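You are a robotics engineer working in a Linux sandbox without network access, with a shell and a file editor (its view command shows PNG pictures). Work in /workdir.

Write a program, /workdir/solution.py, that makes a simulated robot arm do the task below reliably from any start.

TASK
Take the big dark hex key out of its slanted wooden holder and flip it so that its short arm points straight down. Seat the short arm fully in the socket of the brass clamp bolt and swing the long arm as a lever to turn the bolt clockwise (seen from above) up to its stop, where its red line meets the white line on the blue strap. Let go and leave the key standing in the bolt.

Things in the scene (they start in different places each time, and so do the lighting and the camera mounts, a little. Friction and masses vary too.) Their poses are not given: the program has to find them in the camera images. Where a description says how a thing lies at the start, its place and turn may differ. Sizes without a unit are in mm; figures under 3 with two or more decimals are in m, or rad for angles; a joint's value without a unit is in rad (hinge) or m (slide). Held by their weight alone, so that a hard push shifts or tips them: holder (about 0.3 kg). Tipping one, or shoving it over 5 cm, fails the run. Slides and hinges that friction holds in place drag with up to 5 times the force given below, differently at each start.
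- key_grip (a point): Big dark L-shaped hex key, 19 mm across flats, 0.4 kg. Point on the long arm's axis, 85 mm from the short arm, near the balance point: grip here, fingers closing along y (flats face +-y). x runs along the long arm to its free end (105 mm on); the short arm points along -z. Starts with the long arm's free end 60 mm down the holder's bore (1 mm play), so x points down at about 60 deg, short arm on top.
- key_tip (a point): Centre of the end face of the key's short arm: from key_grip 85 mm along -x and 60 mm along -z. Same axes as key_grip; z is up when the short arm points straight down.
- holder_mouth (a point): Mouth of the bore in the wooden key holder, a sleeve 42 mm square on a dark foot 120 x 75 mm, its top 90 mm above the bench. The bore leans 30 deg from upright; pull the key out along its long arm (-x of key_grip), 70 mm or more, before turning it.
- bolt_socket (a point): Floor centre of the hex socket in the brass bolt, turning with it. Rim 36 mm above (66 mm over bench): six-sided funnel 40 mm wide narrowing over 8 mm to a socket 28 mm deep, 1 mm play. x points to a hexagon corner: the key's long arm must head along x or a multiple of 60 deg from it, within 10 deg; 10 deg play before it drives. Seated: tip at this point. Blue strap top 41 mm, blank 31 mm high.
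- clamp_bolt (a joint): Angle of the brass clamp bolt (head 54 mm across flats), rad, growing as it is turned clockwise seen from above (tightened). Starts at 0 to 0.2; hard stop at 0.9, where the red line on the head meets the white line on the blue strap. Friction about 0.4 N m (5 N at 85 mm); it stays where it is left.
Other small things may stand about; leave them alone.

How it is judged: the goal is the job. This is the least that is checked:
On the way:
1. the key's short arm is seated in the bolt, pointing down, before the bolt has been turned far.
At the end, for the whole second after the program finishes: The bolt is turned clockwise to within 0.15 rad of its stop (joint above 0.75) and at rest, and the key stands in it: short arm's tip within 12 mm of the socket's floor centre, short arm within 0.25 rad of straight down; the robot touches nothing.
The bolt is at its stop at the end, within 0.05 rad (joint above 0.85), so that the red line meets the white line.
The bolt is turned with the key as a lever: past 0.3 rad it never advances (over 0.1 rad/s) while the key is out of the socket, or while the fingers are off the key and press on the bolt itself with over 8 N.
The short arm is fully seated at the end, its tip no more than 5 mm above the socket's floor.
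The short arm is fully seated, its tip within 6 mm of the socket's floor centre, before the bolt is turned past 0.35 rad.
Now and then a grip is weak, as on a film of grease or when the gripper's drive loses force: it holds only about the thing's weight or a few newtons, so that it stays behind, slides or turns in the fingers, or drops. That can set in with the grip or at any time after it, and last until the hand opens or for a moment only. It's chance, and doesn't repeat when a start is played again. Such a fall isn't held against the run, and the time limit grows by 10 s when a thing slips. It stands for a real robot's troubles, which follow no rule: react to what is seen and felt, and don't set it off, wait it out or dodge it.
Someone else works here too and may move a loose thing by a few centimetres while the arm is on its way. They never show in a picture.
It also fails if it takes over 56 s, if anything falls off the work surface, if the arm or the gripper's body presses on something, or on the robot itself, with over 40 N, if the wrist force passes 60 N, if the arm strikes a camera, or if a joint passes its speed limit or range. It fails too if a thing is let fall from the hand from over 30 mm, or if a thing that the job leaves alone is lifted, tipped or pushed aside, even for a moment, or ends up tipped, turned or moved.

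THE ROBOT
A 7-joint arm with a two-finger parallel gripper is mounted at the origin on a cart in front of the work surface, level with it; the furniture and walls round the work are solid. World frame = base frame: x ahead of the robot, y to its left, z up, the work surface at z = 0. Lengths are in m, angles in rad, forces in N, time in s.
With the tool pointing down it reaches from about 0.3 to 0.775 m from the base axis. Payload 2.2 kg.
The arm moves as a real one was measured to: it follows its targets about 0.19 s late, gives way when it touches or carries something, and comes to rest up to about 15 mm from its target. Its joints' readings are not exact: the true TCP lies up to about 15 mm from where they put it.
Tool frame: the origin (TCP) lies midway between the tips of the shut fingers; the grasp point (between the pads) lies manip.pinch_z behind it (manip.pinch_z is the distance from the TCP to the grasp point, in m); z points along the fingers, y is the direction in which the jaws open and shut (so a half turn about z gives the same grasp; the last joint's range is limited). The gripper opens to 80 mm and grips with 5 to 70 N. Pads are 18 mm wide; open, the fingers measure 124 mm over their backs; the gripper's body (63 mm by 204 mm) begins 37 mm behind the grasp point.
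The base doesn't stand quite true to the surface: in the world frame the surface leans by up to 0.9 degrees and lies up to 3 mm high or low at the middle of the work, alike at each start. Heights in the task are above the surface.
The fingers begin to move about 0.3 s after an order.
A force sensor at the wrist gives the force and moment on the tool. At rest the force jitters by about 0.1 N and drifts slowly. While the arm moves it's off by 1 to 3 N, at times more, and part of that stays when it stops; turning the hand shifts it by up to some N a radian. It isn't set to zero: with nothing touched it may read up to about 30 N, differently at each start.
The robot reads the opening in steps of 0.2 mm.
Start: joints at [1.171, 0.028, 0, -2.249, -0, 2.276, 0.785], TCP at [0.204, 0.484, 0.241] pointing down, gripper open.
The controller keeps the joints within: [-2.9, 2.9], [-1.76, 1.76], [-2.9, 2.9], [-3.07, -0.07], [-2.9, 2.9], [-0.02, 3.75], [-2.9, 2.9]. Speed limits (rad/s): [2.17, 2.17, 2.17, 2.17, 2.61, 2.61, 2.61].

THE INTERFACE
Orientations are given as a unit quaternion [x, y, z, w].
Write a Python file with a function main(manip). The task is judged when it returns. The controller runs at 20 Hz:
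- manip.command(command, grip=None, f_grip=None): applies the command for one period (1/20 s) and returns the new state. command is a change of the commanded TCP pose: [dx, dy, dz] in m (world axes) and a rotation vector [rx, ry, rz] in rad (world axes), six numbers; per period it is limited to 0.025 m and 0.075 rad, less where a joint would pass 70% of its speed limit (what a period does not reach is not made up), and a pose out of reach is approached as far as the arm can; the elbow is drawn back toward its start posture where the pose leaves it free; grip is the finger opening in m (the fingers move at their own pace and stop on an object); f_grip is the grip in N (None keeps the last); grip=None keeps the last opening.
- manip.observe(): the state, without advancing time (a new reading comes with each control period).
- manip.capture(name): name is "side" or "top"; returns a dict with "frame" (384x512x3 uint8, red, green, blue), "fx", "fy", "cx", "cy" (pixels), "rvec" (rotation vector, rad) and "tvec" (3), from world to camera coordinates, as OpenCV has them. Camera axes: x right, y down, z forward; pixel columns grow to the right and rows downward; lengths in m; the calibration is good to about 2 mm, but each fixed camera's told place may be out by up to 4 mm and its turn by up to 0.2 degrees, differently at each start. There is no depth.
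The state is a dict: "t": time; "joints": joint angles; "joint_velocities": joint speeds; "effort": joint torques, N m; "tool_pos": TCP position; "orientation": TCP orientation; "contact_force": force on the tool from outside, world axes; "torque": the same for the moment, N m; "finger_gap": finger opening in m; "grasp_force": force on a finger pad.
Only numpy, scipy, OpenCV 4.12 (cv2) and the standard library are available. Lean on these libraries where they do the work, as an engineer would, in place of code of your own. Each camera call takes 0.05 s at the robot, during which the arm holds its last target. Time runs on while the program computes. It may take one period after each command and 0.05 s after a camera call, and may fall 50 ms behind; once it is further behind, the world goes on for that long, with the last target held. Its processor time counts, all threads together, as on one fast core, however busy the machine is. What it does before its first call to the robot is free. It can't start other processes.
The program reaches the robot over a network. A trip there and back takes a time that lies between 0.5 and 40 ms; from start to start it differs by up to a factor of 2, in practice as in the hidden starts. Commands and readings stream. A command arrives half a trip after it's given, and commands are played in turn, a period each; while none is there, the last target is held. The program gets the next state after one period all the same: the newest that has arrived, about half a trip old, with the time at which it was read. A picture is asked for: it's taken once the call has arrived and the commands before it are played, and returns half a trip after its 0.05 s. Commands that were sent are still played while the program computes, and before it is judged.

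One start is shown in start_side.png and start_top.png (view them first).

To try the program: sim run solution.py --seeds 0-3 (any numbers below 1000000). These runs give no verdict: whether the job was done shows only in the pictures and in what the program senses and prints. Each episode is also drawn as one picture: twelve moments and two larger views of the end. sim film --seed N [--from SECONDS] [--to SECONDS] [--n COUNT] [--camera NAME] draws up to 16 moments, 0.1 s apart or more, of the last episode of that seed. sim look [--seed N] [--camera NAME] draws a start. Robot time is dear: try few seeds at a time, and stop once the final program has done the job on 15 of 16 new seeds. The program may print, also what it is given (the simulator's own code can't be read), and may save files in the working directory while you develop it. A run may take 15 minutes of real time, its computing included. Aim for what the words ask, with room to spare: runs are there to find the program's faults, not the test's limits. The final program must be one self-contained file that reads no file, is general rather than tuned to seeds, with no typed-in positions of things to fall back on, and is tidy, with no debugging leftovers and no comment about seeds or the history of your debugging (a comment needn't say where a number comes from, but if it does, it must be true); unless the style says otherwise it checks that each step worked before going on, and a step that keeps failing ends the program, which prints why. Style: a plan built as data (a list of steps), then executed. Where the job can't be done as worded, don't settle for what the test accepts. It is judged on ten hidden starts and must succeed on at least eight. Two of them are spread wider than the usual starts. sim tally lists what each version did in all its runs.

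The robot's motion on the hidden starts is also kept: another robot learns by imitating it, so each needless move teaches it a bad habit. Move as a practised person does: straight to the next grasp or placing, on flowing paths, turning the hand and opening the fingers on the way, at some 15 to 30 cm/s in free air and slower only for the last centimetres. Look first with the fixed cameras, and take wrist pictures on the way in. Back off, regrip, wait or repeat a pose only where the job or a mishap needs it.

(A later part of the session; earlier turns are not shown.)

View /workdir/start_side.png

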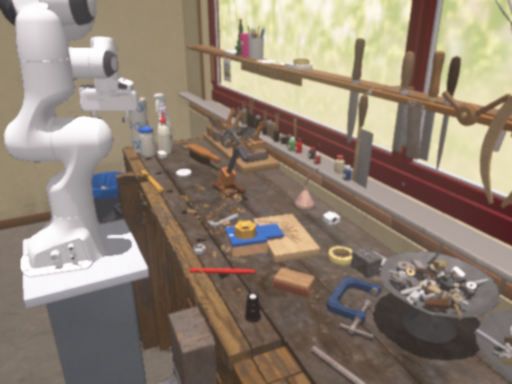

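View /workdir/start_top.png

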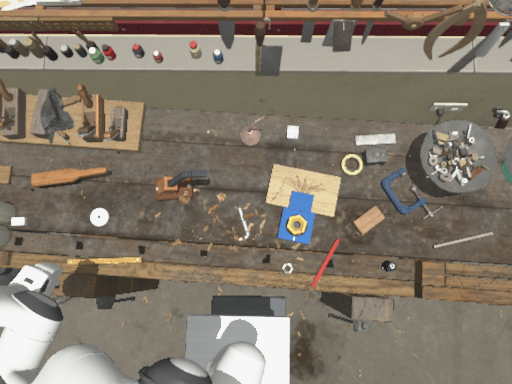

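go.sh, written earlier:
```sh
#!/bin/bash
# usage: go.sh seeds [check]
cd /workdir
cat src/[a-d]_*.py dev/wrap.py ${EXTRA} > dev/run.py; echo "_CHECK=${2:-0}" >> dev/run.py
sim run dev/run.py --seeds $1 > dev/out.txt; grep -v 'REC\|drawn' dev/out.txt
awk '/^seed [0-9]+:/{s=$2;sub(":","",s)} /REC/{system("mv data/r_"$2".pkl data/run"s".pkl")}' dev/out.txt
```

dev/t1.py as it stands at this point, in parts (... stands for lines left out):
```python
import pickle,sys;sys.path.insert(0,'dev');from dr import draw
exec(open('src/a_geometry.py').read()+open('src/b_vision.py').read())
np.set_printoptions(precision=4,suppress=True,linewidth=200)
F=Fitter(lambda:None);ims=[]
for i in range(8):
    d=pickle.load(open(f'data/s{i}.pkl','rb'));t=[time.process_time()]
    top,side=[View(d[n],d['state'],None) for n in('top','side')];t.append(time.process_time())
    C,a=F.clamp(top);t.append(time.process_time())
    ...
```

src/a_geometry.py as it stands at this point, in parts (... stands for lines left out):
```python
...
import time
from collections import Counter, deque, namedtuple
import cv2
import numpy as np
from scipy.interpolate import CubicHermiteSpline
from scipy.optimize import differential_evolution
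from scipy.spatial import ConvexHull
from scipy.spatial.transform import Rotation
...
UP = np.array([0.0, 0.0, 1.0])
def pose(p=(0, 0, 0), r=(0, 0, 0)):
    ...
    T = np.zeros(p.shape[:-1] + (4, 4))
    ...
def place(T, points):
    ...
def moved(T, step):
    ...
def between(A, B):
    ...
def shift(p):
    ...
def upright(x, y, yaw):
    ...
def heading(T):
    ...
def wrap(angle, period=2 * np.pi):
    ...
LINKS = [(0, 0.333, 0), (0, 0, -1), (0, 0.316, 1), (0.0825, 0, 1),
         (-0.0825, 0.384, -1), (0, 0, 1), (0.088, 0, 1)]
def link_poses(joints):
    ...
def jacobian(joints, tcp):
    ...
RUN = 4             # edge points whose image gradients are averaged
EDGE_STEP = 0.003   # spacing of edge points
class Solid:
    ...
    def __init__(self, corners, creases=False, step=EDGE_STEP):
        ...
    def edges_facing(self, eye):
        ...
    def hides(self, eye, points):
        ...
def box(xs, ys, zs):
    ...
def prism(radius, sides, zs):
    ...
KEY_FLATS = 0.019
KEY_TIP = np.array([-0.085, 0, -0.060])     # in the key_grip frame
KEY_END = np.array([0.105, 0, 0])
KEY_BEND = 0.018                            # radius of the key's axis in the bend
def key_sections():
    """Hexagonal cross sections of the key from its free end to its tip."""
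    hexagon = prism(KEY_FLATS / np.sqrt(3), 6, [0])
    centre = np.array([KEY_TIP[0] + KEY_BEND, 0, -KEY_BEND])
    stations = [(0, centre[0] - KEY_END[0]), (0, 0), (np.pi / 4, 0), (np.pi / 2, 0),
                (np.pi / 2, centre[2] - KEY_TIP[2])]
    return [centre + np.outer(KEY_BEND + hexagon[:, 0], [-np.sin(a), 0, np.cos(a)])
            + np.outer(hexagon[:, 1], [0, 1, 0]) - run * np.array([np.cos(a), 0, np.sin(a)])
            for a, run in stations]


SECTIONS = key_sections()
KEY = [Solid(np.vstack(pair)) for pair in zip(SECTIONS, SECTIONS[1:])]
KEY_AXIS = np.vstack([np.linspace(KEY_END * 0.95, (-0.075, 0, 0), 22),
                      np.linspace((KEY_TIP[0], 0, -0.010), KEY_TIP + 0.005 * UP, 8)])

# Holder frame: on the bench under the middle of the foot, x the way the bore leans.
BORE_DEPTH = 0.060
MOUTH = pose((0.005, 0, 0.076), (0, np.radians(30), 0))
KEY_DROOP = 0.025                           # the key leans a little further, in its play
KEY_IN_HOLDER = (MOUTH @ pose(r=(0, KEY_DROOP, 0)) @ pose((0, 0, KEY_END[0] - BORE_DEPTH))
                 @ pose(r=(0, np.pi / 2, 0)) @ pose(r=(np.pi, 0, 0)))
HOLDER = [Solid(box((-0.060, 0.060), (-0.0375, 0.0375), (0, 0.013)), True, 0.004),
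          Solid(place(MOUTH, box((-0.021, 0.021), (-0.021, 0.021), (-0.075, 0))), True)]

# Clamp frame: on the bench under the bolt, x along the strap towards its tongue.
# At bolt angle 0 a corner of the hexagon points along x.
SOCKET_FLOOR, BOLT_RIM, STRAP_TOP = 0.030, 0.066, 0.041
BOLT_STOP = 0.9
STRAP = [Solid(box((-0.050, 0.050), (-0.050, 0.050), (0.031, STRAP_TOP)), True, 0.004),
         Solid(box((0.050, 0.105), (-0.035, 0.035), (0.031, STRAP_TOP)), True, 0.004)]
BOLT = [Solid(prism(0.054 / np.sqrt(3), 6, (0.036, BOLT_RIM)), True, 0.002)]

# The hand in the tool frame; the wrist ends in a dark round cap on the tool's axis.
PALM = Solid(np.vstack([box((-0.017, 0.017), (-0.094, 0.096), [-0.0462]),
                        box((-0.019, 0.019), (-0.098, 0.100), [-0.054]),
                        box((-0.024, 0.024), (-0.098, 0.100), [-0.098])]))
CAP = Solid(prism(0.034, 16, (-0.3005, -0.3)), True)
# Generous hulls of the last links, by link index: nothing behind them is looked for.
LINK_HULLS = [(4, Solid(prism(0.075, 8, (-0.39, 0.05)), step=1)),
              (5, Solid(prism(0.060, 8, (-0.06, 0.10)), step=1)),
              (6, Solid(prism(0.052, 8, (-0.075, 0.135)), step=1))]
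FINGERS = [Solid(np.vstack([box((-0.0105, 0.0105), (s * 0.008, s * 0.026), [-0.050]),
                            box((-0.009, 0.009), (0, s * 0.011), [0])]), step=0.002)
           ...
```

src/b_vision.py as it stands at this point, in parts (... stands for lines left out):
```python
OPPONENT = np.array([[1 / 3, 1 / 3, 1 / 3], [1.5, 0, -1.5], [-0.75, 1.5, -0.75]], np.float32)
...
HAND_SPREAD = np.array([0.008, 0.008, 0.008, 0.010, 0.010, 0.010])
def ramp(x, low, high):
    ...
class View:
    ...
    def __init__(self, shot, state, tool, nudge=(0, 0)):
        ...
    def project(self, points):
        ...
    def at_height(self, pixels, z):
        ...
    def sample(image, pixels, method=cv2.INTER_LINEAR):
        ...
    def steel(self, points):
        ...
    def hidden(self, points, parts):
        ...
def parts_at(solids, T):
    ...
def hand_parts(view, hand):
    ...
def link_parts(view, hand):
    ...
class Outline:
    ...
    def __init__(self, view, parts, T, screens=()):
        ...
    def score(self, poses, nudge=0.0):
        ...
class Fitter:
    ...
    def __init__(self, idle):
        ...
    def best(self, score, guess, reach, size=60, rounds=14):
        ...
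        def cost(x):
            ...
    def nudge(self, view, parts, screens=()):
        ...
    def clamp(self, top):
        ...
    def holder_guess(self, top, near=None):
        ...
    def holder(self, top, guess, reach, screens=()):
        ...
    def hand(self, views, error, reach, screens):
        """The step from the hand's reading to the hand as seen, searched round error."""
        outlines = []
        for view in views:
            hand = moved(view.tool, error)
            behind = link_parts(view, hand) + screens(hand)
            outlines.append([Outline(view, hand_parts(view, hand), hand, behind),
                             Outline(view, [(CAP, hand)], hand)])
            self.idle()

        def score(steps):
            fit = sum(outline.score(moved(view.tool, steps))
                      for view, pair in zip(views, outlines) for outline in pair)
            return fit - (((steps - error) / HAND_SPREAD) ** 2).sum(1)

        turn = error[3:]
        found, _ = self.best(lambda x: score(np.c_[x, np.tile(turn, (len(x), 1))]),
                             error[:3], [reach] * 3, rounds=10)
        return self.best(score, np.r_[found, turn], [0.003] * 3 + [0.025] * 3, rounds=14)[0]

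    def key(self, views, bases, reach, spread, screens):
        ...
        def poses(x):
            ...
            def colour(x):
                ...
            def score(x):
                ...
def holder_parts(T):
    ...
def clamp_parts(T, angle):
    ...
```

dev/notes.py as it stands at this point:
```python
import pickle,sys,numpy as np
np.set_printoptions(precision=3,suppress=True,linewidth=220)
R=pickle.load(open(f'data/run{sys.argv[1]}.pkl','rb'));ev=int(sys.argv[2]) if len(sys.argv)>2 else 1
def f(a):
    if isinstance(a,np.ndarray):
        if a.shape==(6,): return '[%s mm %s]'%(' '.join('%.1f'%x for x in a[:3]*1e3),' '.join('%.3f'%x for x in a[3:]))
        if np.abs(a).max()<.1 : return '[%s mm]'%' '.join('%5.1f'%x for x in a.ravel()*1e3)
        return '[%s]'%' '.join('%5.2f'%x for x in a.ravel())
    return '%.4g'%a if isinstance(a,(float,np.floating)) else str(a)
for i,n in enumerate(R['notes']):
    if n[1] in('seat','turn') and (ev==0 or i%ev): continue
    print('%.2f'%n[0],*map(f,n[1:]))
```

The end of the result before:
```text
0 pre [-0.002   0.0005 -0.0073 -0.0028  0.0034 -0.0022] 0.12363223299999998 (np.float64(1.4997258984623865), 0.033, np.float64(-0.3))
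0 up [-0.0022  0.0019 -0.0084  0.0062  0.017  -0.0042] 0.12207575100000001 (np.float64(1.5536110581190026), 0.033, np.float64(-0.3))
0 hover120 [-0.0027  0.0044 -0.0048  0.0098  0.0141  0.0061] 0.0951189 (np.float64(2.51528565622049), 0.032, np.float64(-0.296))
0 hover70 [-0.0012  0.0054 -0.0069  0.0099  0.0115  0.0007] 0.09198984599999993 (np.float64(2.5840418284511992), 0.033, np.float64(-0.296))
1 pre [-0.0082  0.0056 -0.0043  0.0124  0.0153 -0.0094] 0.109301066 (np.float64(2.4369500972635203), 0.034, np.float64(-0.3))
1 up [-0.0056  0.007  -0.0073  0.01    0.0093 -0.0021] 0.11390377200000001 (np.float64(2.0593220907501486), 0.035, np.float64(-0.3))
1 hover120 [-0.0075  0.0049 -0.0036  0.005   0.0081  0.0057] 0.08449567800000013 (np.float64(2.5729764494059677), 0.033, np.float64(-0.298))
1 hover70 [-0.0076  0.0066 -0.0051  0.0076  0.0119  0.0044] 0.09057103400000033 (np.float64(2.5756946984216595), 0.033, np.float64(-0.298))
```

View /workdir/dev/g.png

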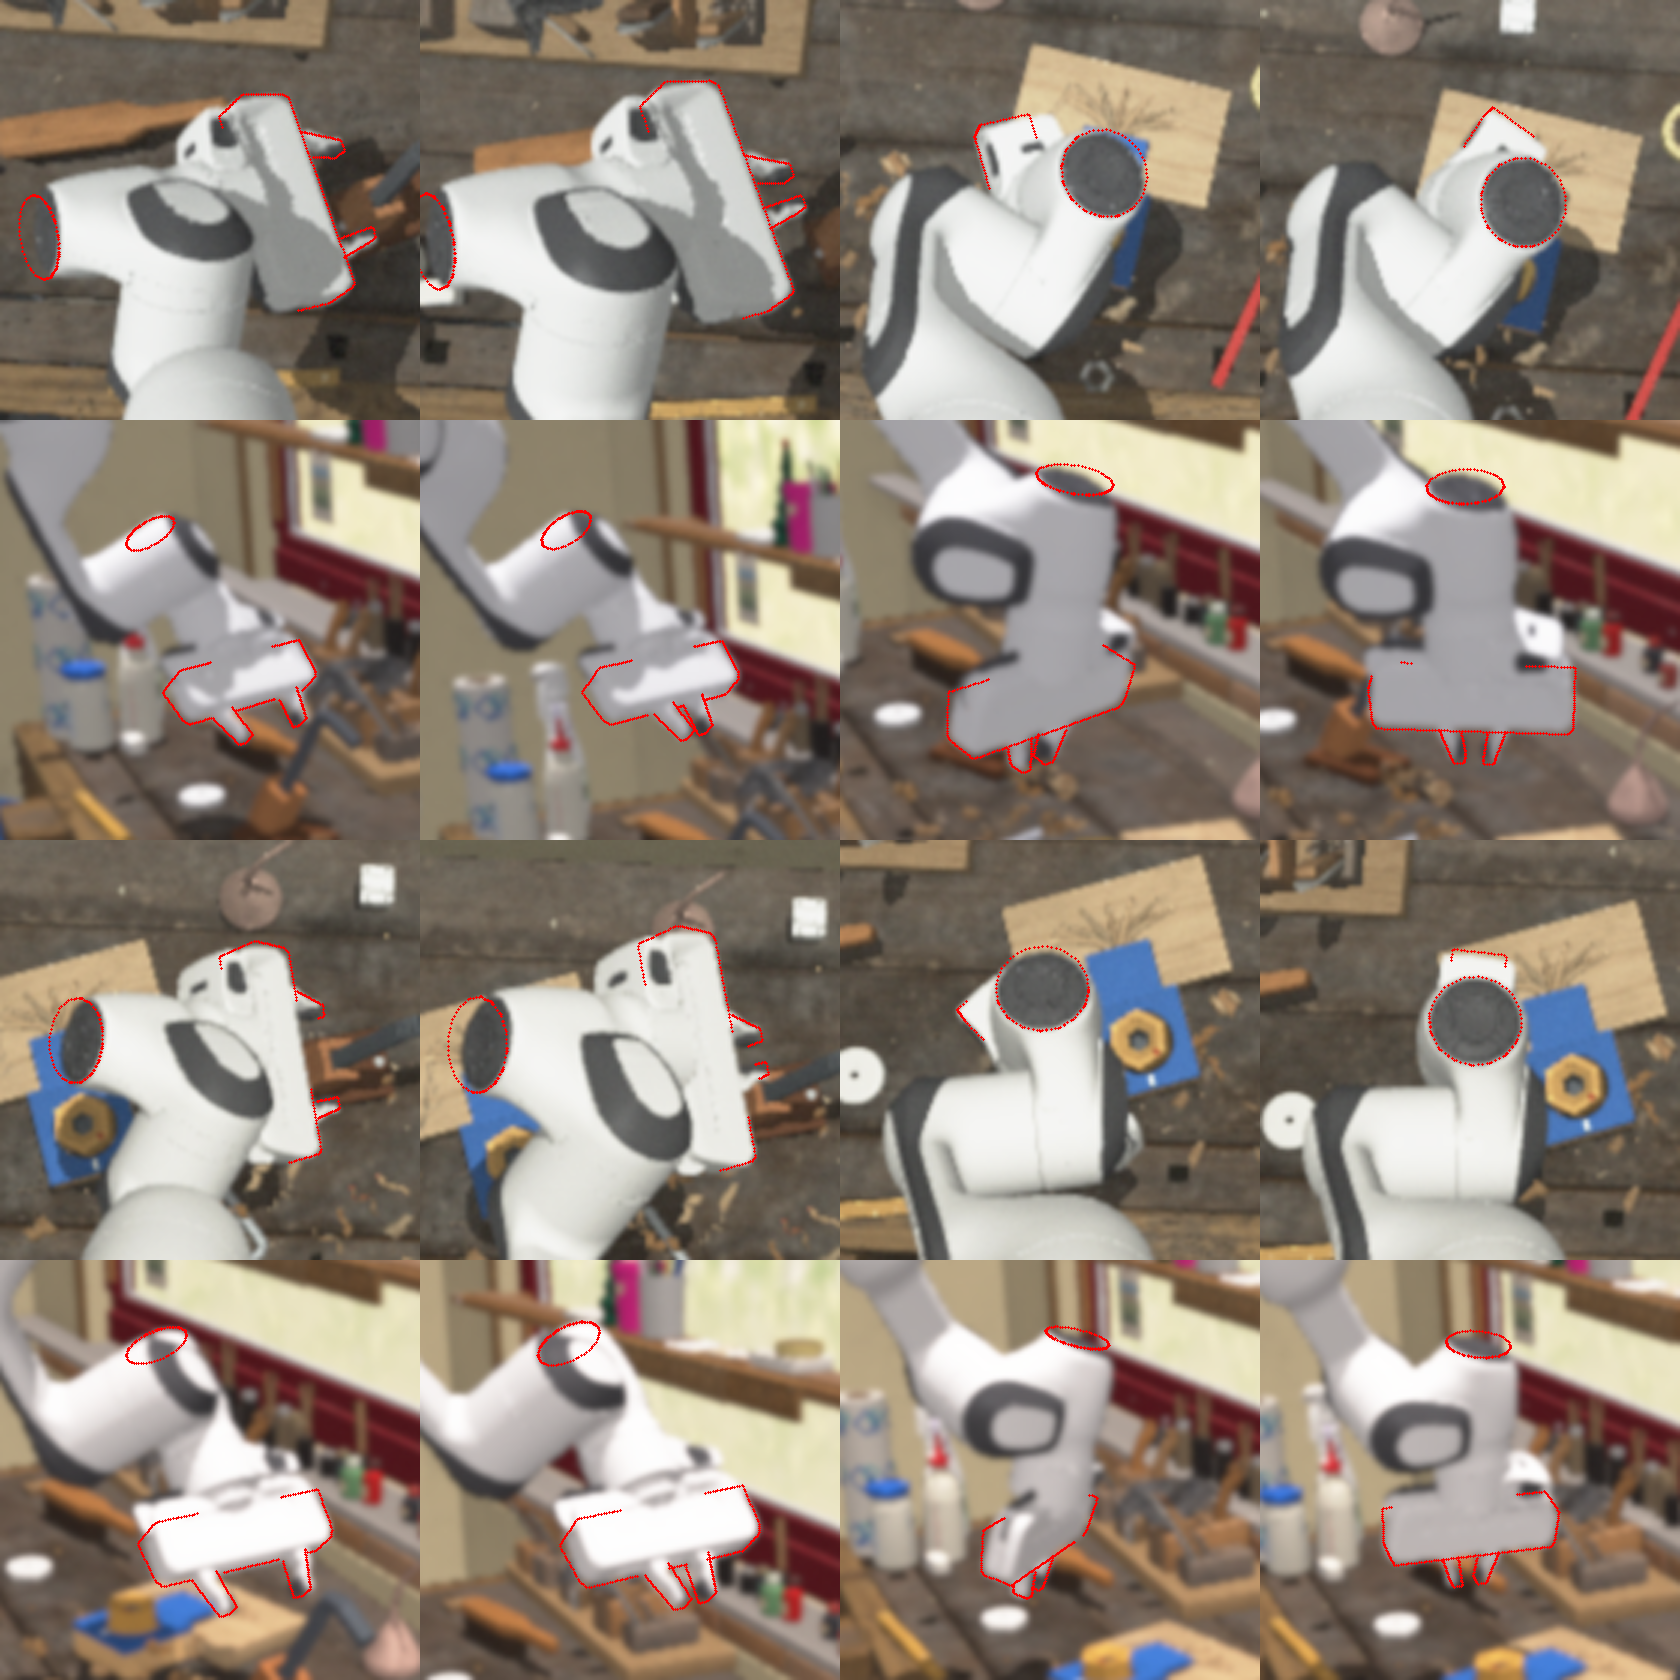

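```bash
cd /workdir; python3 - <<'E'
a=open('src/a_geometry.py').read()
a=a.replace("prism(0.034, 16, (-0.3005, -0.3))","prism(0.033, 16, (-0.2965, -0.296))")
open('src/a_geometry.py','w').write(a)
b=open('src/b_vision.py').read()
b=b.replace('''            outlines.append([Outline(view, hand_parts(view, hand), hand, behind),
                             Outline(view, [(CAP, hand)], hand)])
''','''            outlines.append([Outline(view, hand_parts(view, hand), hand, behind)])
            if hand[:3, 2] @ view.R[2] > 0.8:       # the cap faces this camera
                outlines[-1].append(Outline(view, [(CAP, hand)], hand))
''')
open('src/b_vision.py','w').write(b)
E
dev/go.sh 0 1; python3 dev/notes.py 0 2; ls pics
```

```text
seed 0: ran (23.6 s)
  peaks (forces smoothed over 0.04 s; joint_speed as a share of its limit): {'wrist_N': 10.63, 'joint_speed': 0.49}
  printed:
    Done.
    t end 20.63
1 run
0.00 STEP survey
0.26 STEP reach
2.57 holder [-0.4 -0.2 0.0 mm 0.000 0.000 0.006]
2.67 hand [-4.1 2.8 -3.8 mm -0.003 0.000 -0.004]
2.67 STEP grip
4.07 grip [-0.7 0.0 -0.8 mm 0.001 0.002 -0.000] 0.01862
4.07 STEP draw
5.53 key [-3.2 3.0 -11.3 mm -0.004 0.001 -0.002] [-1.3 -0.5 2.4 mm 0.000 -0.010 0.000] 1
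5.53 STEP carry
7.88 key [-4.7 2.9 0.1 mm 0.004 0.014 0.005] [-1.4 -0.0 2.5 mm 0.000 -0.003 0.000] 0.9167
7.88 STEP seat
9.28 seat [  1.9  -0.5  40.0 mm] [-0.04  0.10 -0.54]
9.38 seat [  2.0  -0.8  37.9 mm] [ 0.35  0.53  0.07]
9.47 seat [  1.9  -1.3  35.7 mm] [ 0.33  0.48  0.06]
9.57 seat [  1.8  -1.7  33.3 mm] [ 0.41  0.15 -0.42]
9.68 seat [  1.4  -2.2  31.4 mm] [-0.15  0.12  1.24]
9.78 seat [  0.8  -2.6  30.4 mm] [-2.08 -0.40  3.24]
9.88 seat [  0.8  -2.5  30.0 mm] [-2.26  0.19  4.51]
9.97 seat [  0.8  -2.4  29.7 mm] [-2.52  0.38  5.28]
10.07 seat [  0.7  -2.3  29.4 mm] [-3.13  0.48  5.75]
10.18 seat [  0.7  -2.1  29.2 mm] [-3.18  0.71  6.66]
10.28 seat [  0.7  -2.1  29.0 mm] [-3.26  0.81  7.29]
10.38 seat [  0.7  -2.0  28.8 mm] [-3.34  0.55  7.70]
10.47 seat [  0.7  -1.9  28.7 mm] [-3.22  0.61  8.08]
10.57 seat [  0.7  -1.8  28.6 mm] [-3.44  0.69  8.32]
10.68 seat [  0.7  -1.8  28.6 mm] [-3.64  0.67  8.46]
10.78 seat [  0.6  -2.0  28.8 mm] [-3.27  0.37  8.10]
10.88 seat [  0.6  -2.1  29.1 mm] [-2.97  0.07  7.16]
10.97 seat [  0.5  -2.2  29.3 mm] [-2.44  0.14  6.33]
11.07 seat [  0.5  -2.2  29.3 mm] [-2.14  0.02  6.03]
11.18 seat [  0.5  -2.2  29.3 mm] [-2.15  0.10  5.60]
11.28 seat [  0.4  -2.2  29.2 mm] [-2.09 -0.01  5.60]
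11.38 seat [  0.4  -2.2  29.2 mm] [-2.33  0.01  5.69]
11.47 seat [  0.3  -2.2  29.1 mm] [-1.97 -0.29  5.54]
11.57 seat [  0.3  -2.2  29.1 mm] [-1.91 -0.16  5.40]
11.68 seat [  0.2  -2.2  29.0 mm] [-1.97 -0.07  5.95]
11.78 seat [  0.2  -2.2  28.9 mm] [-1.85 -0.33  5.92]
11.88 seat [  0.2  -2.1  28.9 mm] [-1.50 -0.11  6.04]
11.97 seat [  0.2  -2.2  28.9 mm] [-1.67 -0.34  5.74]
12.07 seat [  0.1  -2.2  28.9 mm] [-1.40 -0.47  5.50]
12.18 seat [  0.1  -2.2  28.8 mm] [-1.27 -0.19  5.68]
12.28 seat [ -0.9  -2.9  28.2 mm] [-0.84 -0.85  3.28]
12.38 seat [ -1.6  -3.1  27.4 mm] [ 0.62 -0.63 -0.39]
12.47 seat [ -1.5  -2.9  27.0 mm] [ 1.13 -0.85 -0.26]
12.57 seat [ -1.6  -2.8  25.9 mm] [ 1.39 -1.09  0.47]
12.68 seat [ -1.7  -2.7  24.3 mm] [ 2.15 -1.49  0.44]
12.78 seat [ -1.5  -2.8  22.5 mm] [ 2.19 -2.14  0.38]
12.88 seat [ -1.5  -2.9  20.3 mm] [ 2.53 -1.73  0.14]
12.97 seat [ -1.5  -3.0  18.2 mm] [ 2.66 -1.93  0.35]
13.07 seat [ -1.5  -3.0  16.1 mm] [ 3.41 -2.33  0.58]
13.18 seat [ -1.4  -3.1  14.0 mm] [ 3.47 -1.44  0.77]
13.28 seat [ -1.3  -3.1  12.0 mm] [ 3.24 -1.52  0.72]
13.38 seat [ -1.2  -3.1  10.2 mm] [ 3.38 -1.60  0.06]
13.47 seat [ -1.1  -3.2   8.2 mm] [ 3.45 -0.81  0.73]
13.57 seat [ -1.0  -3.2   6.0 mm] [ 2.80 -0.79  0.74]
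13.68 seat [ -0.8  -3.3   3.8 mm] [ 3.15 -1.29  0.05]
13.78 seat [ -0.6  -2.7   2.1 mm] [ 2.55 -0.62  1.95]
13.88 seat [ -0.4  -2.6   2.0 mm] [ 0.97 -0.33  5.64]
14.33 key [-5.3 3.6 -1.1 mm 0.005 0.019 0.009] [1.2 -0.3 1.1 mm 0.000 -0.005 0.000] 1
14.33 seated [ -0.9  -0.1   1.1 mm] [-2.3 -0.3 0.9 mm 0.000 -0.010 0.011]
14.33 STEP turn
14.43 turn 0.9654 [-0.11  0.18  6.13] [ -0.0  -0.0  -0.0 mm] [0.6 1.4 -8.7 mm 0.006 0.016 -0.021] 0.01862
14.53 turn 0.9651 [-0.03  0.04  6.10] [  0.1  -0.0   0.0 mm] [3.6 1.9 -8.5 mm 0.005 0.017 -0.056] 0.01862
14.63 turn 0.9614 [ 0.66  0.32  6.15] [ -0.1  -0.3   0.4 mm] [7.2 2.5 -8.3 mm 0.006 0.017 -0.095] 0.01862
14.73 turn 0.9409 [ 0.04  0.71  4.70] [ -0.0  -0.6   0.8 mm] [9.1 2.5 -8.3 mm 0.008 0.019 -0.115] 0.01862
14.83 turn 0.9049 [-0.04  0.94  5.12] [  0.1  -0.6   0.9 mm] [9.8 2.1 -8.2 mm 0.009 0.019 -0.125] 0.01862
14.93 turn 0.8613 [-0.40  0.11  4.26] [  0.2  -0.8   1.2 mm] [10.1 1.7 -8.3 mm 0.009 0.019 -0.129] 0.01862
15.03 turn 0.8154 [-0.04  0.33  5.01] [  0.1  -1.0   1.5 mm] [10.6 1.4 -8.5 mm 0.008 0.018 -0.134] 0.01862
15.13 turn 0.7713 [-0.13 -0.28  6.43] [ -0.6  -1.1   1.6 mm] [11.9 0.9 -8.5 mm 0.006 0.015 -0.144] 0.01862
15.23 turn 0.7348 [ 0.30 -0.99  6.34] [ -0.7  -1.3   1.8 mm] [13.1 0.4 -8.3 mm 0.006 0.015 -0.156] 0.01862
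15.33 turn 0.6936 [ 0.22  0.55  5.39] [ -0.7  -1.3   1.9 mm] [13.5 -0.2 -8.1 mm 0.006 0.014 -0.162] 0.01862
15.43 turn 0.6472 [-0.24 -0.12  5.31] [ -0.7  -1.4   2.0 mm] [13.5 -0.9 -8.0 mm 0.006 0.014 -0.164] 0.01862
15.53 turn 0.599 [ 0.21  0.19  5.94] [ -0.7  -1.5   2.1 mm] [13.5 -1.5 -7.8 mm 0.005 0.013 -0.166] 0.01862
15.63 turn 0.5499 [-0.32  0.40  5.34] [ -0.7  -1.6   2.3 mm] [13.3 -2.1 -7.7 mm 0.005 0.013 -0.166] 0.01862
15.73 turn 0.5005 [ 0.97  1.42  5.02] [ -0.8  -1.7   2.4 mm] [13.1 -2.7 -7.6 mm 0.005 0.012 -0.167] 0.01862
15.83 turn 0.451 [ 2.13  1.41  5.25] [ -0.8  -1.7   2.5 mm] [12.9 -3.1 -7.4 mm 0.004 0.012 -0.167] 0.01862
15.93 turn 0.4013 [ 1.90  1.06  4.91] [ -0.8  -1.8   2.6 mm] [12.7 -3.6 -7.3 mm 0.005 0.011 -0.167] 0.01862
16.03 turn 0.3513 [ 1.28  0.67  4.64] [ -0.8  -1.8   2.7 mm] [12.4 -4.0 -7.2 mm 0.005 0.011 -0.167] 0.01862
16.13 turn 0.3015 [ 1.04  1.70  4.96] [ -0.8  -1.9   2.9 mm] [12.1 -4.5 -7.1 mm 0.005 0.011 -0.167] 0.01862
16.23 turn 0.2516 [ 0.29  1.03  4.66] [ -0.9  -1.9   3.0 mm] [11.8 -5.1 -7.0 mm 0.005 0.011 -0.168] 0.01862
16.33 turn 0.2018 [ 0.16  1.18  4.21] [ -0.9  -2.0   3.1 mm] [11.0 -5.2 -6.9 mm 0.005 0.011 -0.161] 0.01862
16.43 turn 0.1529 [ 0.24  0.95  4.57] [ -0.9  -2.0   3.1 mm] [9.7 -4.7 -6.8 mm 0.005 0.011 -0.147] 0.01862
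16.53 turn 0.1084 [-0.04  1.20  4.43] [ -0.9  -2.1   3.2 mm] [8.2 -3.9 -6.7 mm 0.005 0.010 -0.129] 0.01862
16.63 turn 0.07125 [ 0.70  0.36  4.85] [ -1.0  -2.0   3.2 mm] [7.1 -3.1 -6.6 mm 0.004 0.010 -0.113] 0.01862
16.73 turn 0.04236 [ 0.53  0.46  4.58] [ -1.0  -2.0   3.2 mm] [6.4 -2.5 -6.5 mm 0.004 0.011 -0.103] 0.01862
16.83 turn 0.0204 [ 0.69  0.81  4.73] [ -1.0  -2.0   3.2 mm] [6.0 -2.3 -6.4 mm 0.004 0.011 -0.098] 0.01862
16.93 turn 0.001895 [ 0.66  1.96  4.60] [ -1.0  -2.0   3.2 mm] [5.9 -2.2 -6.2 mm 0.004 0.012 -0.095] 0.01862
17.03 turn -0.01513 [ 0.28  2.54  4.42] [ -1.0  -1.9   3.2 mm] [5.7 -2.2 -6.1 mm 0.004 0.013 -0.094] 0.01862
17.13 turn -0.03098 [-0.33  0.32  5.44] [ -1.6  -1.1   3.2 mm] [6.1 -3.1 -5.9 mm 0.001 0.011 -0.093] 0.01844
17.23 turn -0.04421 [-0.17  0.72  5.07] [ -1.9  -0.8   3.2 mm] [6.6 -3.8 -5.7 mm 0.001 0.011 -0.099] 0.01844
17.33 turn -0.05203 [-0.48  0.16  5.21] [ -2.8   0.3   3.1 mm] [7.3 -4.9 -5.4 mm -0.001 0.009 -0.098] 0.01862
17.43 turn -0.07032 [-0.43 -0.37  4.77] [ -3.2   0.7   3.3 mm] [7.8 -5.7 -5.2 mm -0.001 0.008 -0.102] 0.01862
17.53 turn -0.07875 [-0.91 -0.46  4.06] [ -3.5   0.9   3.4 mm] [8.2 -6.6 -5.1 mm -0.000 0.006 -0.109] 0.01862
17.63 turn -0.08636 [-0.70 -1.07  3.88] [ -3.8   1.2   3.5 mm] [8.7 -7.5 -5.0 mm 0.001 0.005 -0.117] 0.01862
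17.73 turn -0.0939 [-0.64 -1.99  4.10] [ -4.2   1.4   3.7 mm] [9.3 -8.5 -4.9 mm 0.001 0.003 -0.124] 0.01862
17.83 turn -0.1016 [-0.59 -2.40  4.50] [ -4.5   1.7   3.8 mm] [9.8 -9.4 -4.7 mm 0.001 0.002 -0.131] 0.01879
17.93 turn -0.1093 [-0.25 -2.90  4.65] [ -4.9   2.0   3.9 mm] [10.3 -10.4 -4.5 mm 0.002 0.000 -0.138] 0.01879
18.03 turn -0.1239 [-2.33 -5.22  6.06] [ -5.9   3.1   4.0 mm] [10.8 -11.4 -4.2 mm -0.001 -0.003 -0.136] 0.01897
18.13 turn -0.1353 [-0.88 -4.36  5.46] [ -6.3   3.5   4.1 mm] [11.2 -12.4 -3.9 mm -0.001 -0.004 -0.142] 0.01897
18.23 turn -0.1436 [-1.38 -4.68  5.32] [ -6.7   3.9   4.3 mm] [11.6 -13.5 -3.7 mm -0.001 -0.006 -0.149] 0.01915
18.33 turn -0.1515 [-3.95 -4.60  4.62] [ -7.6   4.7   4.3 mm] [12.0 -14.6 -3.4 mm -0.003 -0.008 -0.150] 0.01933
18.43 turn -0.1693 [-1.93 -6.07  6.30] [ -8.3   5.5   4.5 mm] [12.3 -15.8 -3.2 mm -0.004 -0.010 -0.152] 0.01933
18.53 turn -0.1792 [-2.39 -6.58  5.78] [ -8.6   5.9   4.6 mm] [12.6 -16.9 -2.9 mm -0.004 -0.012 -0.159] 0.01951
18.63 turn -0.1869 [-2.10 -7.01  6.20] [ -9.6   6.9   4.7 mm] [13.1 -18.1 -2.5 mm -0.006 -0.014 -0.159] 0.01969
18.73 turn -0.2062 [-3.34 -9.56  7.13] [-10.3   7.7   4.9 mm] [13.3 -19.2 -2.2 mm -0.008 -0.017 -0.160] 0.01987
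18.73 STEP release
film_10_0.png
film_10_1.png
film_11_0.png
```

View /workdir/pics/film_11_0.png

```bash
cd /workdir; cat > dev/log.py <<'E'
import pickle,sys
exec(open('src/a_geometry.py').read())
np.set_printoptions(precision=2,suppress=True,linewidth=220,floatmode='fixed')
R=pickle.load(open(f'data/run{sys.argv[1]}.pkl','rb'));t0,t1=map(float,sys.argv[2:4]);ev=int(sys.argv[4]) if len(sys.argv)>4 else 1
L=R['log'];t=np.array([l[0]['t'] for l in L]);first=None
for i,(s,c,g,ref,e) in enumerate(L):
    if t0<=s['t']<=t1:
        T=pose(s['tool_pos'],Rotation.from_quat(s['orientation']).as_rotvec())
        if first is None: first=s
        if i%ev: continue
        lo=max(i-8,0);m=np.array([between(T,l[3]) for l in L[lo:i+1]]);m=np.array([np.interp(s['t']-.19,t[lo:i+1],c) for c in m.T])
        v=np.linalg.norm(s['tool_pos']-L[i-1][0]['tool_pos'])/(t[i]-t[i-1])
        print('%.3f'%s['t'],(s['tool_pos']*1e3).round(1),'v %.3f'%v,'miss',(m*1e3).round(1),'F',s['contact_force']-first['contact_force'],'M',s['torque']-first['torque'],'%.1f %.0f'%(s['finger_gap']*1e3,s['grasp_force']))
for sh in R['shots']:
    if t0<=sh['state']['t']<=t1: print(sh['name'],sh['before']['t'],sh['state']['t'])
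E
python3 dev/log.py 0 1.8 9.3 2;python3 dev/log.py 0 14.3 20 4
```

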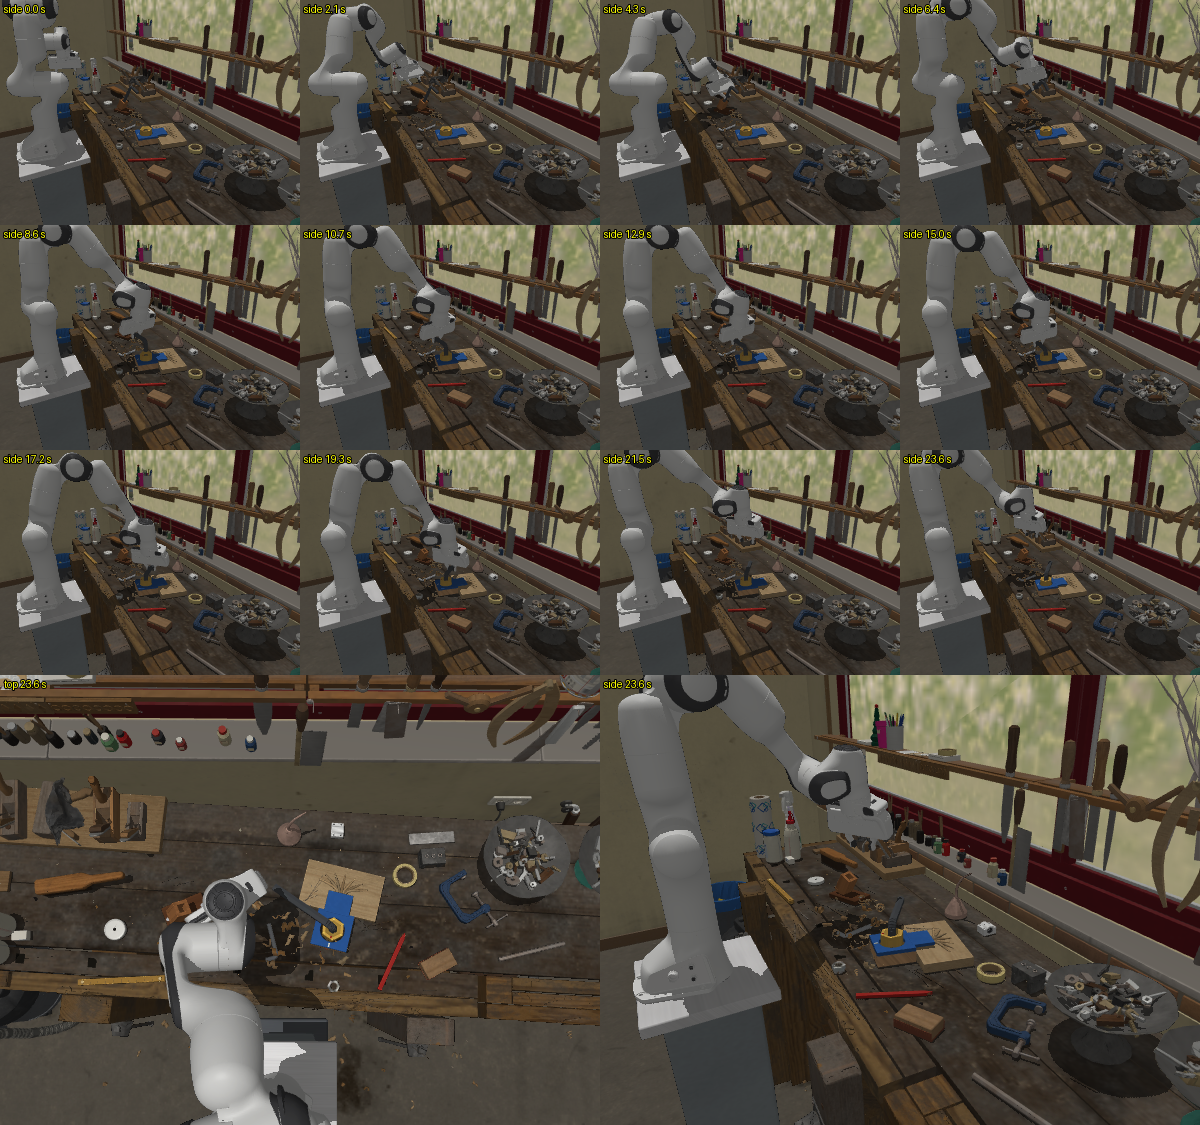

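```text
1.858 [443.50 334.40 201.30] v 0.214 miss [-0.10 -1.80  2.00 -6.40 -3.20  6.40] F [ 2.13 -2.80  0.72] M [0.03 0.03 0.00] 60.0 0
1.958 [458.60 324.10 197.50] v 0.179 miss [ 0.30 -3.10  0.70 -3.60 -3.50  8.30] F [ 2.04 -2.48  1.09] M [0.07 0.07 0.02] 60.0 0
2.058 [470.90 315.40 193.40] v 0.148 miss [ 0.80 -4.70 -0.40 -2.50 -3.60  8.50] F [ 1.00 -0.89  1.70] M [0.10 0.10 0.03] 60.0 0
2.158 [479.80 307.70 188.00] v 0.123 miss [ 1.10 -5.50 -0.60 -1.20 -4.00  8.50] F [-0.34 -0.86  0.72] M [0.12 0.14 0.04] 60.0 0
2.258 [486.20 301.90 182.50] v 0.097 miss [-0.10 -6.40 -0.70 -0.20 -0.30 11.90] F [ 0.89 -0.64  2.13] M [0.15 0.19 0.02] 60.0 0
2.408 [492.70 294.90 174.40] v 0.081 miss [-3.20 -7.20 -1.30  4.80  3.30  8.80] F [ 1.17 -1.03  0.73] M [0.17 0.18 0.03] 60.0 0
2.567 [495.60 288.50 167.80] v 0.049 miss [-3.50 -6.90 -1.80  7.70  2.30  6.60] F [ 0.59 -1.45  1.64] M [0.16 0.19 0.02] 60.0 0
2.667 [496.50 285.50 164.80] v 0.045 miss [-3.40 -6.10 -1.30  7.20  1.70  3.80] F [ 0.28 -0.69  1.28] M [0.17 0.20 0.02] 60.0 0
2.767 [497.40 281.30 161.00] v 0.062 miss [-2.80 -5.50 -1.50  5.90  0.60  0.40] F [1.19 0.52 0.52] M [0.17 0.20 0.01] 60.0 0
2.867 [498.60 275.90 156.30] v 0.077 miss [-2.30 -4.30 -1.60  4.70 -1.00 -2.40] F [ 0.10 -1.57  1.85] M [0.16 0.22 0.01] 60.0 0
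2.967 [500.40 269.40 150.60] v 0.093 miss [-1.80 -2.90 -1.40  3.20 -1.90 -4.20] F [ 0.64 -0.31  2.49] M [0.16 0.21 0.02] 60.0 0
3.067 [502.90 261.80 144.00] v 0.107 miss [-1.30 -1.70 -1.30  1.90 -2.20 -4.60] F [ 0.37 -0.21  1.71] M [0.16 0.21 0.02] 53.9 0
3.167 [505.80 253.60 136.80] v 0.115 miss [-0.80 -0.60 -1.00  0.90 -2.40 -4.00] F [-0.43 -1.12  0.51] M [0.15 0.21 0.01] 44.2 0
3.267 [508.80 245.40 129.40] v 0.113 miss [-0.40  0.30 -0.60  0.50 -2.70 -2.80] F [ 0.74 -1.20  2.24] M [0.13 0.21 0.01] 37.2 0
3.367 [511.70 238.10 122.70] v 0.101 miss [ 0.10  0.90 -0.30  0.60 -3.10 -1.40] F [ 0.02 -2.53  1.15] M [0.14 0.21 0.01] 36.2 0
3.467 [514.10 232.20 117.10] v 0.079 miss [ 0.50  1.20  0.00  0.90 -3.50 -0.10] F [-0.03 -1.03  1.23] M [0.15 0.22 0.00] 36.0 0
3.567 [515.60 228.40 113.30] v 0.049 miss [ 0.90  1.00  0.20  1.60 -3.80  0.90] F [ 0.35 -2.26  1.00] M [0.14 0.21 0.01] 36.0 0
3.667 [516.30 227.00 111.50] v 0.015 miss [ 1.10  0.70  0.40  2.20 -3.80  1.40] F [ 0.33 -1.45  0.73] M [0.14 0.21 0.02] 36.0 0
3.767 [516.30 227.20 111.10] v 0.003 miss [ 1.00  0.60  0.70  1.50 -3.50  1.00] F [ 0.35 -1.18  1.27] M [0.14 0.20 0.02] 36.0 0
3.867 [516.40 227.40 111.10] v 0.003 miss [ 0.90  0.30  0.70  0.40 -3.20  0.50] F [ 0.34 -1.25  1.08] M [0.15 0.21 0.02] 33.8 0
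3.967 [516.40 227.60 111.00] v 0.001 miss [ 0.90  0.10  0.80 -0.20 -2.90  0.30] F [ 0.09 -1.16  0.96] M [0.15 0.22 0.01] 25.2 0
4.067 [516.60 227.80 111.00] v 0.004 miss [ 0.70 -0.10  0.80 -1.30 -1.90  0.20] F [-0.77 -1.16  2.21] M [ 0.02  0.40 -0.09] 18.6 69
4.167 [516.70 227.80 111.10] v 0.000 miss [ 0.70 -0.10  0.80 -1.30 -1.90  0.20] F [-0.96 -1.40  1.57] M [ 0.03  0.39 -0.07] 18.6 69
4.267 [516.70 227.70 111.10] v 0.001 miss [ 0.50 -0.00  0.60 -0.90 -1.40  0.20] F [-0.95 -0.81  1.07] M [ 0.18  0.45 -0.08] 18.6 69
4.367 [516.90 227.40 111.20] v 0.005 miss [ 0.10 -0.50  1.40  0.70 -0.20 -0.60] F [-0.69  0.34 -2.26] M [0.72 0.44 0.01] 18.6 69
4.467 [517.80 225.90 111.60] v 0.023 miss [ 0.10 -1.00  4.70  2.70 -1.50 -0.90] F [-0.38  0.37 -4.22] M [ 0.88  0.53 -0.01] 18.6 69
4.567 [520.00 223.10 113.90] v 0.049 miss [-0.80 -1.30  8.00  4.70 -1.90 -1.40] F [ 0.34 -0.10 -4.08] M [ 0.91  0.55 -0.01] 18.6 69
4.667 [523.10 219.70 119.20] v 0.076 miss [-2.30 -1.70  9.60  4.70 -0.80 -3.10] F [-0.32 -2.01 -4.53] M [ 0.83  0.60 -0.04] 18.6 69
4.767 [526.10 215.40 127.10] v 0.102 miss [-3.50 -1.70  9.50  3.70  0.50 -4.70] F [-1.32 -2.63 -3.53] M [ 0.77  0.59 -0.03] 18.6 69
4.867 [528.60 210.30 137.20] v 0.120 miss [-4.00 -1.20  7.90  3.70  1.00 -4.30] F [ 0.27 -1.97 -3.23] M [ 0.74  0.59 -0.03] 18.6 69
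4.967 [530.60 205.10 148.30] v 0.127 miss [-4.00 -0.60  5.30  3.30  1.70 -3.00] F [ 1.00 -1.64 -3.05] M [0.65 0.42 0.02] 18.6 69
5.067 [532.50 199.70 159.30] v 0.121 miss [-4.00  0.20  2.60  2.40  2.70 -1.20] F [ 1.06 -2.62 -5.05] M [0.64 0.39 0.03] 18.6 69
5.217 [533.90 193.30 173.50] v 0.099 miss [-2.80  0.60 -0.40 -1.50  2.60  0.10] F [ 1.48 -2.47 -2.35] M [0.66 0.42 0.02] 18.6 69
5.375 [533.70 189.60 182.90] v 0.048 miss [-0.70 -0.20 -1.70 -5.90  2.10 -0.20] F [ 0.17 -0.61 -2.65] M [0.71 0.44 0.02] 18.6 69
5.475 [533.30 187.80 186.30] v 0.037 miss [ 0.40  0.00 -2.20 -5.40  1.20 -0.70] F [-0.09 -1.03 -3.00] M [0.75 0.47 0.00] 18.6 69
5.575 [533.60 185.50 189.60] v 0.041 miss [ 1.10 -0.10 -1.00 -3.40  0.20 -0.80] F [-0.19 -0.89 -2.96] M [0.75 0.47 0.01] 18.6 69
5.675 [534.60 183.20 193.00] v 0.042 miss [ 1.20 -0.50  0.50 -4.80  0.10 -0.10] F [ 0.91 -0.97 -2.84] M [0.75 0.48 0.01] 18.6 69
5.775 [535.70 180.30 197.00] v 0.054 miss [ 0.70 -0.80  0.70 -6.70  3.30  3.30] F [ 0.62 -0.98 -2.83] M [0.79 0.41 0.07] 18.6 69
5.875 [535.40 174.70 200.40] v 0.071 miss [-0.30 -2.30  0.80 -1.60  4.60  6.70] F [ 0.91 -0.91 -2.27] M [0.75 0.39 0.06] 18.6 69
5.975 [533.90 165.50 202.50] v 0.106 miss [-2.10 -3.80  1.50  2.70  3.60  7.60] F [ 1.11 -0.61 -2.09] M [0.72 0.35 0.05] 18.6 69
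6.075 [531.10 151.60 203.90] v 0.153 miss [-4.20 -3.90  2.20  6.20  0.40  8.00] F [ 0.40  1.58 -2.56] M [0.65 0.28 0.04] 18.6 69
6.175 [526.90 133.50 205.10] v 0.197 miss [-6.10 -2.20  2.30  8.60 -3.60  8.50] F [-0.74 -0.69 -0.68] M [0.49 0.18 0.02] 18.6 69
6.275 [520.80 111.90 206.50] v 0.231 miss [-7.40  0.90  1.70 10.00 -7.70  9.20] F [-1.53 -0.70 -2.74] M [ 0.29  0.08 -0.01] 18.6 69
6.375 [512.60  88.60 207.70] v 0.252 miss [ -7.20   4.30   0.60  10.50 -11.60   9.50] F [ 1.44 -1.11 -3.43] M [ 0.04 -0.03 -0.04] 18.6 69
6.475 [502.30  65.10 208.50] v 0.258 miss [ -5.60   7.10  -0.80  10.20 -14.80   8.90] F [-0.70 -0.89 -2.24] M [-0.21 -0.11 -0.07] 18.6 69
6.575 [490.60  42.50 208.60] v 0.254 miss [ -2.70   8.60  -2.10   9.10 -17.20   6.90] F [-1.33 -2.09 -2.53] M [-0.47 -0.18 -0.11] 18.6 69
6.675 [478.20  21.50 207.90] v 0.240 miss [  0.70   8.80  -3.10   7.20 -18.10   3.70] F [ 0.95 -1.87 -1.57] M [-0.73 -0.23 -0.13] 18.6 69
6.775 [466.20   2.60 206.20] v 0.219 miss [  4.10   7.70  -3.80   4.20 -16.80  -0.50] F [-0.47 -1.99 -2.80] M [-0.99 -0.25 -0.15] 18.6 69
6.875 [456.40 -14.20 203.60] v 0.189 miss [ 5.70  5.80 -4.20  0.40 -6.50 -4.40] F [ 1.10 -1.85 -0.25] M [-1.23 -0.29 -0.17] 18.6 69
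6.975 [448.10 -29.40 199.30] v 0.179 miss [ 6.80  4.30 -3.40  1.00  5.90 -5.70] F [ 0.85 -1.51 -0.98] M [-1.46 -0.42 -0.19] 18.6 69
7.075 [437.70 -41.60 193.10] v 0.167 miss [10.90  2.40 -1.30  1.50  2.50 -6.40] F [-0.06 -1.67 -1.28] M [-1.67 -0.35 -0.19] 18.6 70
7.175 [429.50 -49.90 186.90] v 0.119 miss [14.20 -0.40  0.30 -1.10  0.60 -7.40] F [-1.22 -0.76 -2.07] M [-1.81 -0.30 -0.17] 18.6 70
7.275 [426.90 -55.00 181.70] v 0.067 miss [13.50 -2.80  0.30 -2.00  8.30 -7.60] F [ 0.35 -2.13 -3.13] M [-1.95 -0.48 -0.22] 18.6 70
7.375 [426.50 -56.40 176.90] v 0.047 miss [12.50 -4.60 -0.60 -6.90 11.90 -8.80] F [ 0.63 -1.35 -2.56] M [-1.96 -0.38 -0.19] 18.6 69
7.475 [427.90 -55.00 172.40] v 0.052 miss [ 11.00  -6.10  -2.00 -14.20   9.60  -9.40] F [ 0.01 -0.42 -2.44] M [-1.92 -0.42 -0.20] 18.6 69
7.675 [433.00 -53.10 162.50] v 0.055 miss [  5.90  -8.10  -3.20 -11.50   4.20 -10.30] F [-0.25 -0.40 -2.78] M [-1.88 -0.49 -0.22] 18.6 70
7.775 [434.70 -53.70 158.20] v 0.045 miss [ 4.20 -7.50 -1.50 -8.10  1.20 -9.90] F [ 0.41 -0.16 -2.50] M [-1.87 -0.47 -0.22] 18.6 70
7.875 [436.10 -54.90 154.10] v 0.045 miss [ 2.80 -6.30 -0.10 -5.80  0.40 -8.50] F [ 0.79  0.19 -1.98] M [-1.88 -0.49 -0.22] 18.6 69
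7.975 [437.00 -56.40 150.00] v 0.045 miss [ 1.80 -4.70 -0.30 -3.70 -0.30 -7.00] F [-0.30 -1.03 -2.65] M [-1.89 -0.47 -0.21] 18.6 69
8.075 [437.70 -58.00 146.10] v 0.042 miss [ 1.20 -3.10  0.10 -1.80 -1.20 -5.50] F [ 0.63  0.18 -2.68] M [-1.88 -0.48 -0.22] 18.6 69
8.175 [438.30 -59.30 142.50] v 0.037 miss [ 0.60 -1.80  0.40 -0.30 -1.80 -4.10] F [-0.08 -0.26 -2.34] M [-1.88 -0.47 -0.21] 18.6 69
8.275 [438.80 -60.10 139.30] v 0.033 miss [ 0.20 -0.90  0.60  0.70 -2.10 -3.10] F [ 0.58 -0.77 -2.45] M [-1.88 -0.46 -0.20] 18.6 69
8.375 [439.20 -60.50 136.30] v 0.029 miss [-0.10 -0.40  0.60  1.20 -2.20 -2.40] F [ 0.19 -1.58 -2.68] M [-1.88 -0.46 -0.21] 18.6 69
8.475 [439.60 -60.60 133.60] v 0.027 miss [-0.40 -0.20  0.60  1.30 -2.30 -1.80] F [-0.03 -1.07 -1.99] M [-1.87 -0.46 -0.21] 18.6 69
8.575 [440.00 -60.70 131.10] v 0.024 miss [-0.70  0.00  0.50  1.10 -2.10 -1.30] F [ 0.49 -0.97 -2.98] M [-1.87 -0.46 -0.21] 18.6 69
8.675 [440.40 -60.60 128.80] v 0.023 miss [-0.90  0.10  0.30  0.90 -2.00 -1.00] F [ 0.37 -1.19 -2.98] M [-1.86 -0.44 -0.20] 18.6 70
8.775 [440.90 -60.50 126.70] v 0.022 miss [-1.20  0.10  0.10  0.50 -1.70 -0.80] F [ 1.69 -0.87 -2.62] M [-1.86 -0.45 -0.22] 18.6 70
8.875 [441.30 -60.40 124.60] v 0.021 miss [-1.50  0.20 -0.10  0.20 -1.50 -0.50] F [ 0.18 -0.86 -3.11] M [-1.85 -0.44 -0.21] 18.6 69
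8.975 [441.60 -60.30 122.50] v 0.021 miss [-1.70  0.30 -0.20 -0.10 -1.40 -0.30] F [ 0.24 -1.71 -1.88] M [-1.85 -0.43 -0.20] 18.6 69
9.075 [441.90 -60.20 120.40] v 0.021 miss [-1.90  0.30 -0.30 -0.40 -1.30 -0.30] F [ 0.02 -1.35 -2.13] M [-1.86 -0.43 -0.20] 18.6 69
9.175 [442.10 -60.20 118.40] v 0.020 miss [-2.00  0.40 -0.30 -0.60 -1.20 -0.10] F [ 0.29 -0.87 -2.29] M [-1.84 -0.44 -0.21] 18.6 70
9.275 [442.20 -60.30 116.30] v 0.021 miss [-2.00  0.50 -0.30 -0.80 -1.10  0.30] F [ 0.38 -0.57 -1.70] M [-1.84 -0.42 -0.20] 18.6 69
top 2.3083 2.3583
side 2.4083 2.4667
top 5.1167 5.1667
side 5.2167 5.275
top 7.475 7.525
side 7.575 7.625
14.383 [438.40 -62.10  77.30] v 0.001 miss [-0.70  1.20 -9.00  6.20 16.20 -6.30] F [-0.13 -0.21 -0.23] M [ 0.00  0.00 -0.00] 18.6 69
14.583 [438.70 -62.20  77.40] v 0.005 miss [-0.40  1.40 -9.00  6.00 16.90 -9.40] F [ 0.11  0.81 -0.73] M [ 0.19 -0.00  0.04] 18.6 69
14.783 [443.70 -61.60  77.80] v 0.036 miss [  1.00   1.70  -8.70  10.20  19.10 -25.70] F [ 0.82  0.33 -0.65] M [ 0.15 -0.13  0.10] 18.6 69
14.983 [451.70 -61.30  78.30] v 0.041 miss [  1.90   1.90  -8.70  10.20  18.10 -36.30] F [-0.36  0.22 -1.28] M [0.22 0.21 0.29] 18.6 69
15.183 [458.20 -61.70  78.90] v 0.030 miss [  4.30   1.90  -9.00   8.10  14.30 -55.70] F [-0.17  0.56 -0.38] M [0.28 0.58 1.04] 18.6 70
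15.383 [466.10 -62.40  79.10] v 0.043 miss [  5.30   1.40  -8.60   8.30  13.70 -68.10] F [ 0.05 -0.92 -0.34] M [0.38 0.60 1.04] 18.6 70
15.583 [474.60 -64.10  79.30] v 0.045 miss [  5.40   1.00  -8.20   7.90  12.70 -70.80] F [ 0.41 -0.75 -0.78] M [0.53 0.55 1.05] 18.6 70
15.783 [483.20 -66.70  79.50] v 0.044 miss [  5.30   0.60  -7.90   7.30  11.50 -71.90] F [ 1.47  1.76 -1.41] M [0.65 0.51 1.07] 18.6 70
15.983 [491.40 -70.00  79.60] v 0.045 miss [  5.10   0.20  -7.60   7.50  10.80 -72.20] F [ 0.86  0.77 -1.27] M [0.64 0.54 1.07] 18.6 70
16.183 [499.30 -74.10  79.70] v 0.044 miss [  5.10   0.10  -7.30   8.00  10.60 -72.50] F [ 0.55 -0.76 -0.94] M [0.53 0.59 1.08] 18.6 70
16.383 [506.70 -79.00  79.90] v 0.043 miss [  4.90  -0.20  -7.20   7.80  10.30 -73.70] F [-0.02 -0.74 -1.80] M [0.65 0.55 1.10] 18.6 70
16.583 [512.50 -83.60  80.00] v 0.031 miss [  4.80  -0.60  -7.00   6.50   9.80 -75.70] F [ 0.57 -0.06 -1.88] M [0.64 0.56 1.09] 18.6 70
16.783 [515.80 -86.60  80.10] v 0.018 miss [  4.40  -0.60  -6.70   5.60  10.50 -71.30] F [ 0.71 -0.60 -1.69] M [0.52 0.58 1.11] 18.6 70
16.983 [518.00 -88.80  80.10] v 0.014 miss [  4.10  -0.30  -6.50   5.60  11.70 -65.80] F [ 1.53 -1.41 -1.57] M [0.41 0.60 1.14] 18.6 70
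17.183 [519.10 -89.70  80.20] v 0.005 miss [  4.80  -1.40  -6.20   3.00  10.70 -66.70] F [-0.11 -0.69 -1.56] M [0.58 0.74 1.52] 18.4 71
17.383 [519.50 -90.00  80.10] v 0.004 miss [  6.10  -3.20  -5.70   0.90   7.50 -70.60] F [-0.96 -0.60 -1.91] M [0.79 0.88 1.61] 18.6 71
17.583 [519.90 -90.60  80.10] v 0.003 miss [  7.20  -4.80  -5.20   2.40   5.10 -84.50] F [-1.55  0.49 -2.07] M [1.03 0.88 2.04] 18.6 72
17.783 [520.30 -91.00  80.10] v 0.003 miss [  8.20  -6.70  -5.00   3.70   2.20 -99.30] F [-2.24  1.49 -1.51] M [1.29 0.92 2.39] 18.6 74
17.983 [520.50 -91.40  79.90] v 0.003 miss [   9.40   -8.70   -4.70    2.30   -2.10 -106.90] F [-4.45  3.01 -0.41] M [1.47 1.27 2.39] 19.0 74
18.183 [520.80 -91.90  80.00] v 0.002 miss [  10.40  -10.60   -4.30    1.90   -5.70 -117.20] F [-4.12  2.83 -1.14] M [1.64 1.30 2.84] 19.0 76
18.383 [520.90 -92.30  80.00] v 0.003 miss [  11.40  -12.60   -3.80   -0.80  -10.10 -121.40] F [-5.03  4.23 -0.00] M [1.77 1.61 2.88] 19.3 78
18.583 [521.20 -92.70  80.00] v 0.003 miss [  11.90  -14.90   -3.30   -1.10  -13.40 -133.70] F [-5.80  4.90 -0.17] M [2.02 1.60 3.29] 19.5 80
18.783 [521.20 -93.20  80.00] v 0.003 miss [  12.80  -17.20   -2.70   -4.80  -18.30 -134.10] F [-7.49  6.49  0.01] M [2.19 1.92 3.30] 19.9 82
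18.983 [521.10 -93.10  79.90] v 0.003 miss [  13.00  -19.20   -1.90   -3.30  -20.30 -154.20] F [-6.22  4.41 -0.77] M [1.95 1.71 3.26] 19.9 82
19.183 [520.70 -92.40  79.80] v 0.004 miss [   8.30  -12.80   -0.70    1.30  -13.40 -118.80] F [-5.00  1.15  0.22] M [1.26 1.31 2.54] 19.7 78
19.383 [520.10 -91.50  79.60] v 0.004 miss [  2.60  -4.00   0.20   4.30  -1.70 -67.70] F [-3.63 -0.05 -0.49] M [0.89 1.12 1.81] 19.5 73
19.583 [519.80 -91.40  79.60] v 0.001 miss [  1.30  -1.70   0.30   3.50   1.20 -52.90] F [-2.40  0.08 -1.13] M [0.80 1.03 1.66] 19.5 72
19.783 [518.70 -91.10  79.00] v 0.011 miss [  2.40  -1.90   0.90  -1.50  -2.00 -34.50] F [ 0.03  0.45 -2.71] M [0.66 0.67 0.12] 30.3 0
19.983 [519.40 -93.50  79.70] v 0.005 miss [  1.70   0.40   0.20  -1.40   2.00 -20.50] F [-0.21  0.15 -2.92] M [0.65 0.65 0.12] 48.3 0
```

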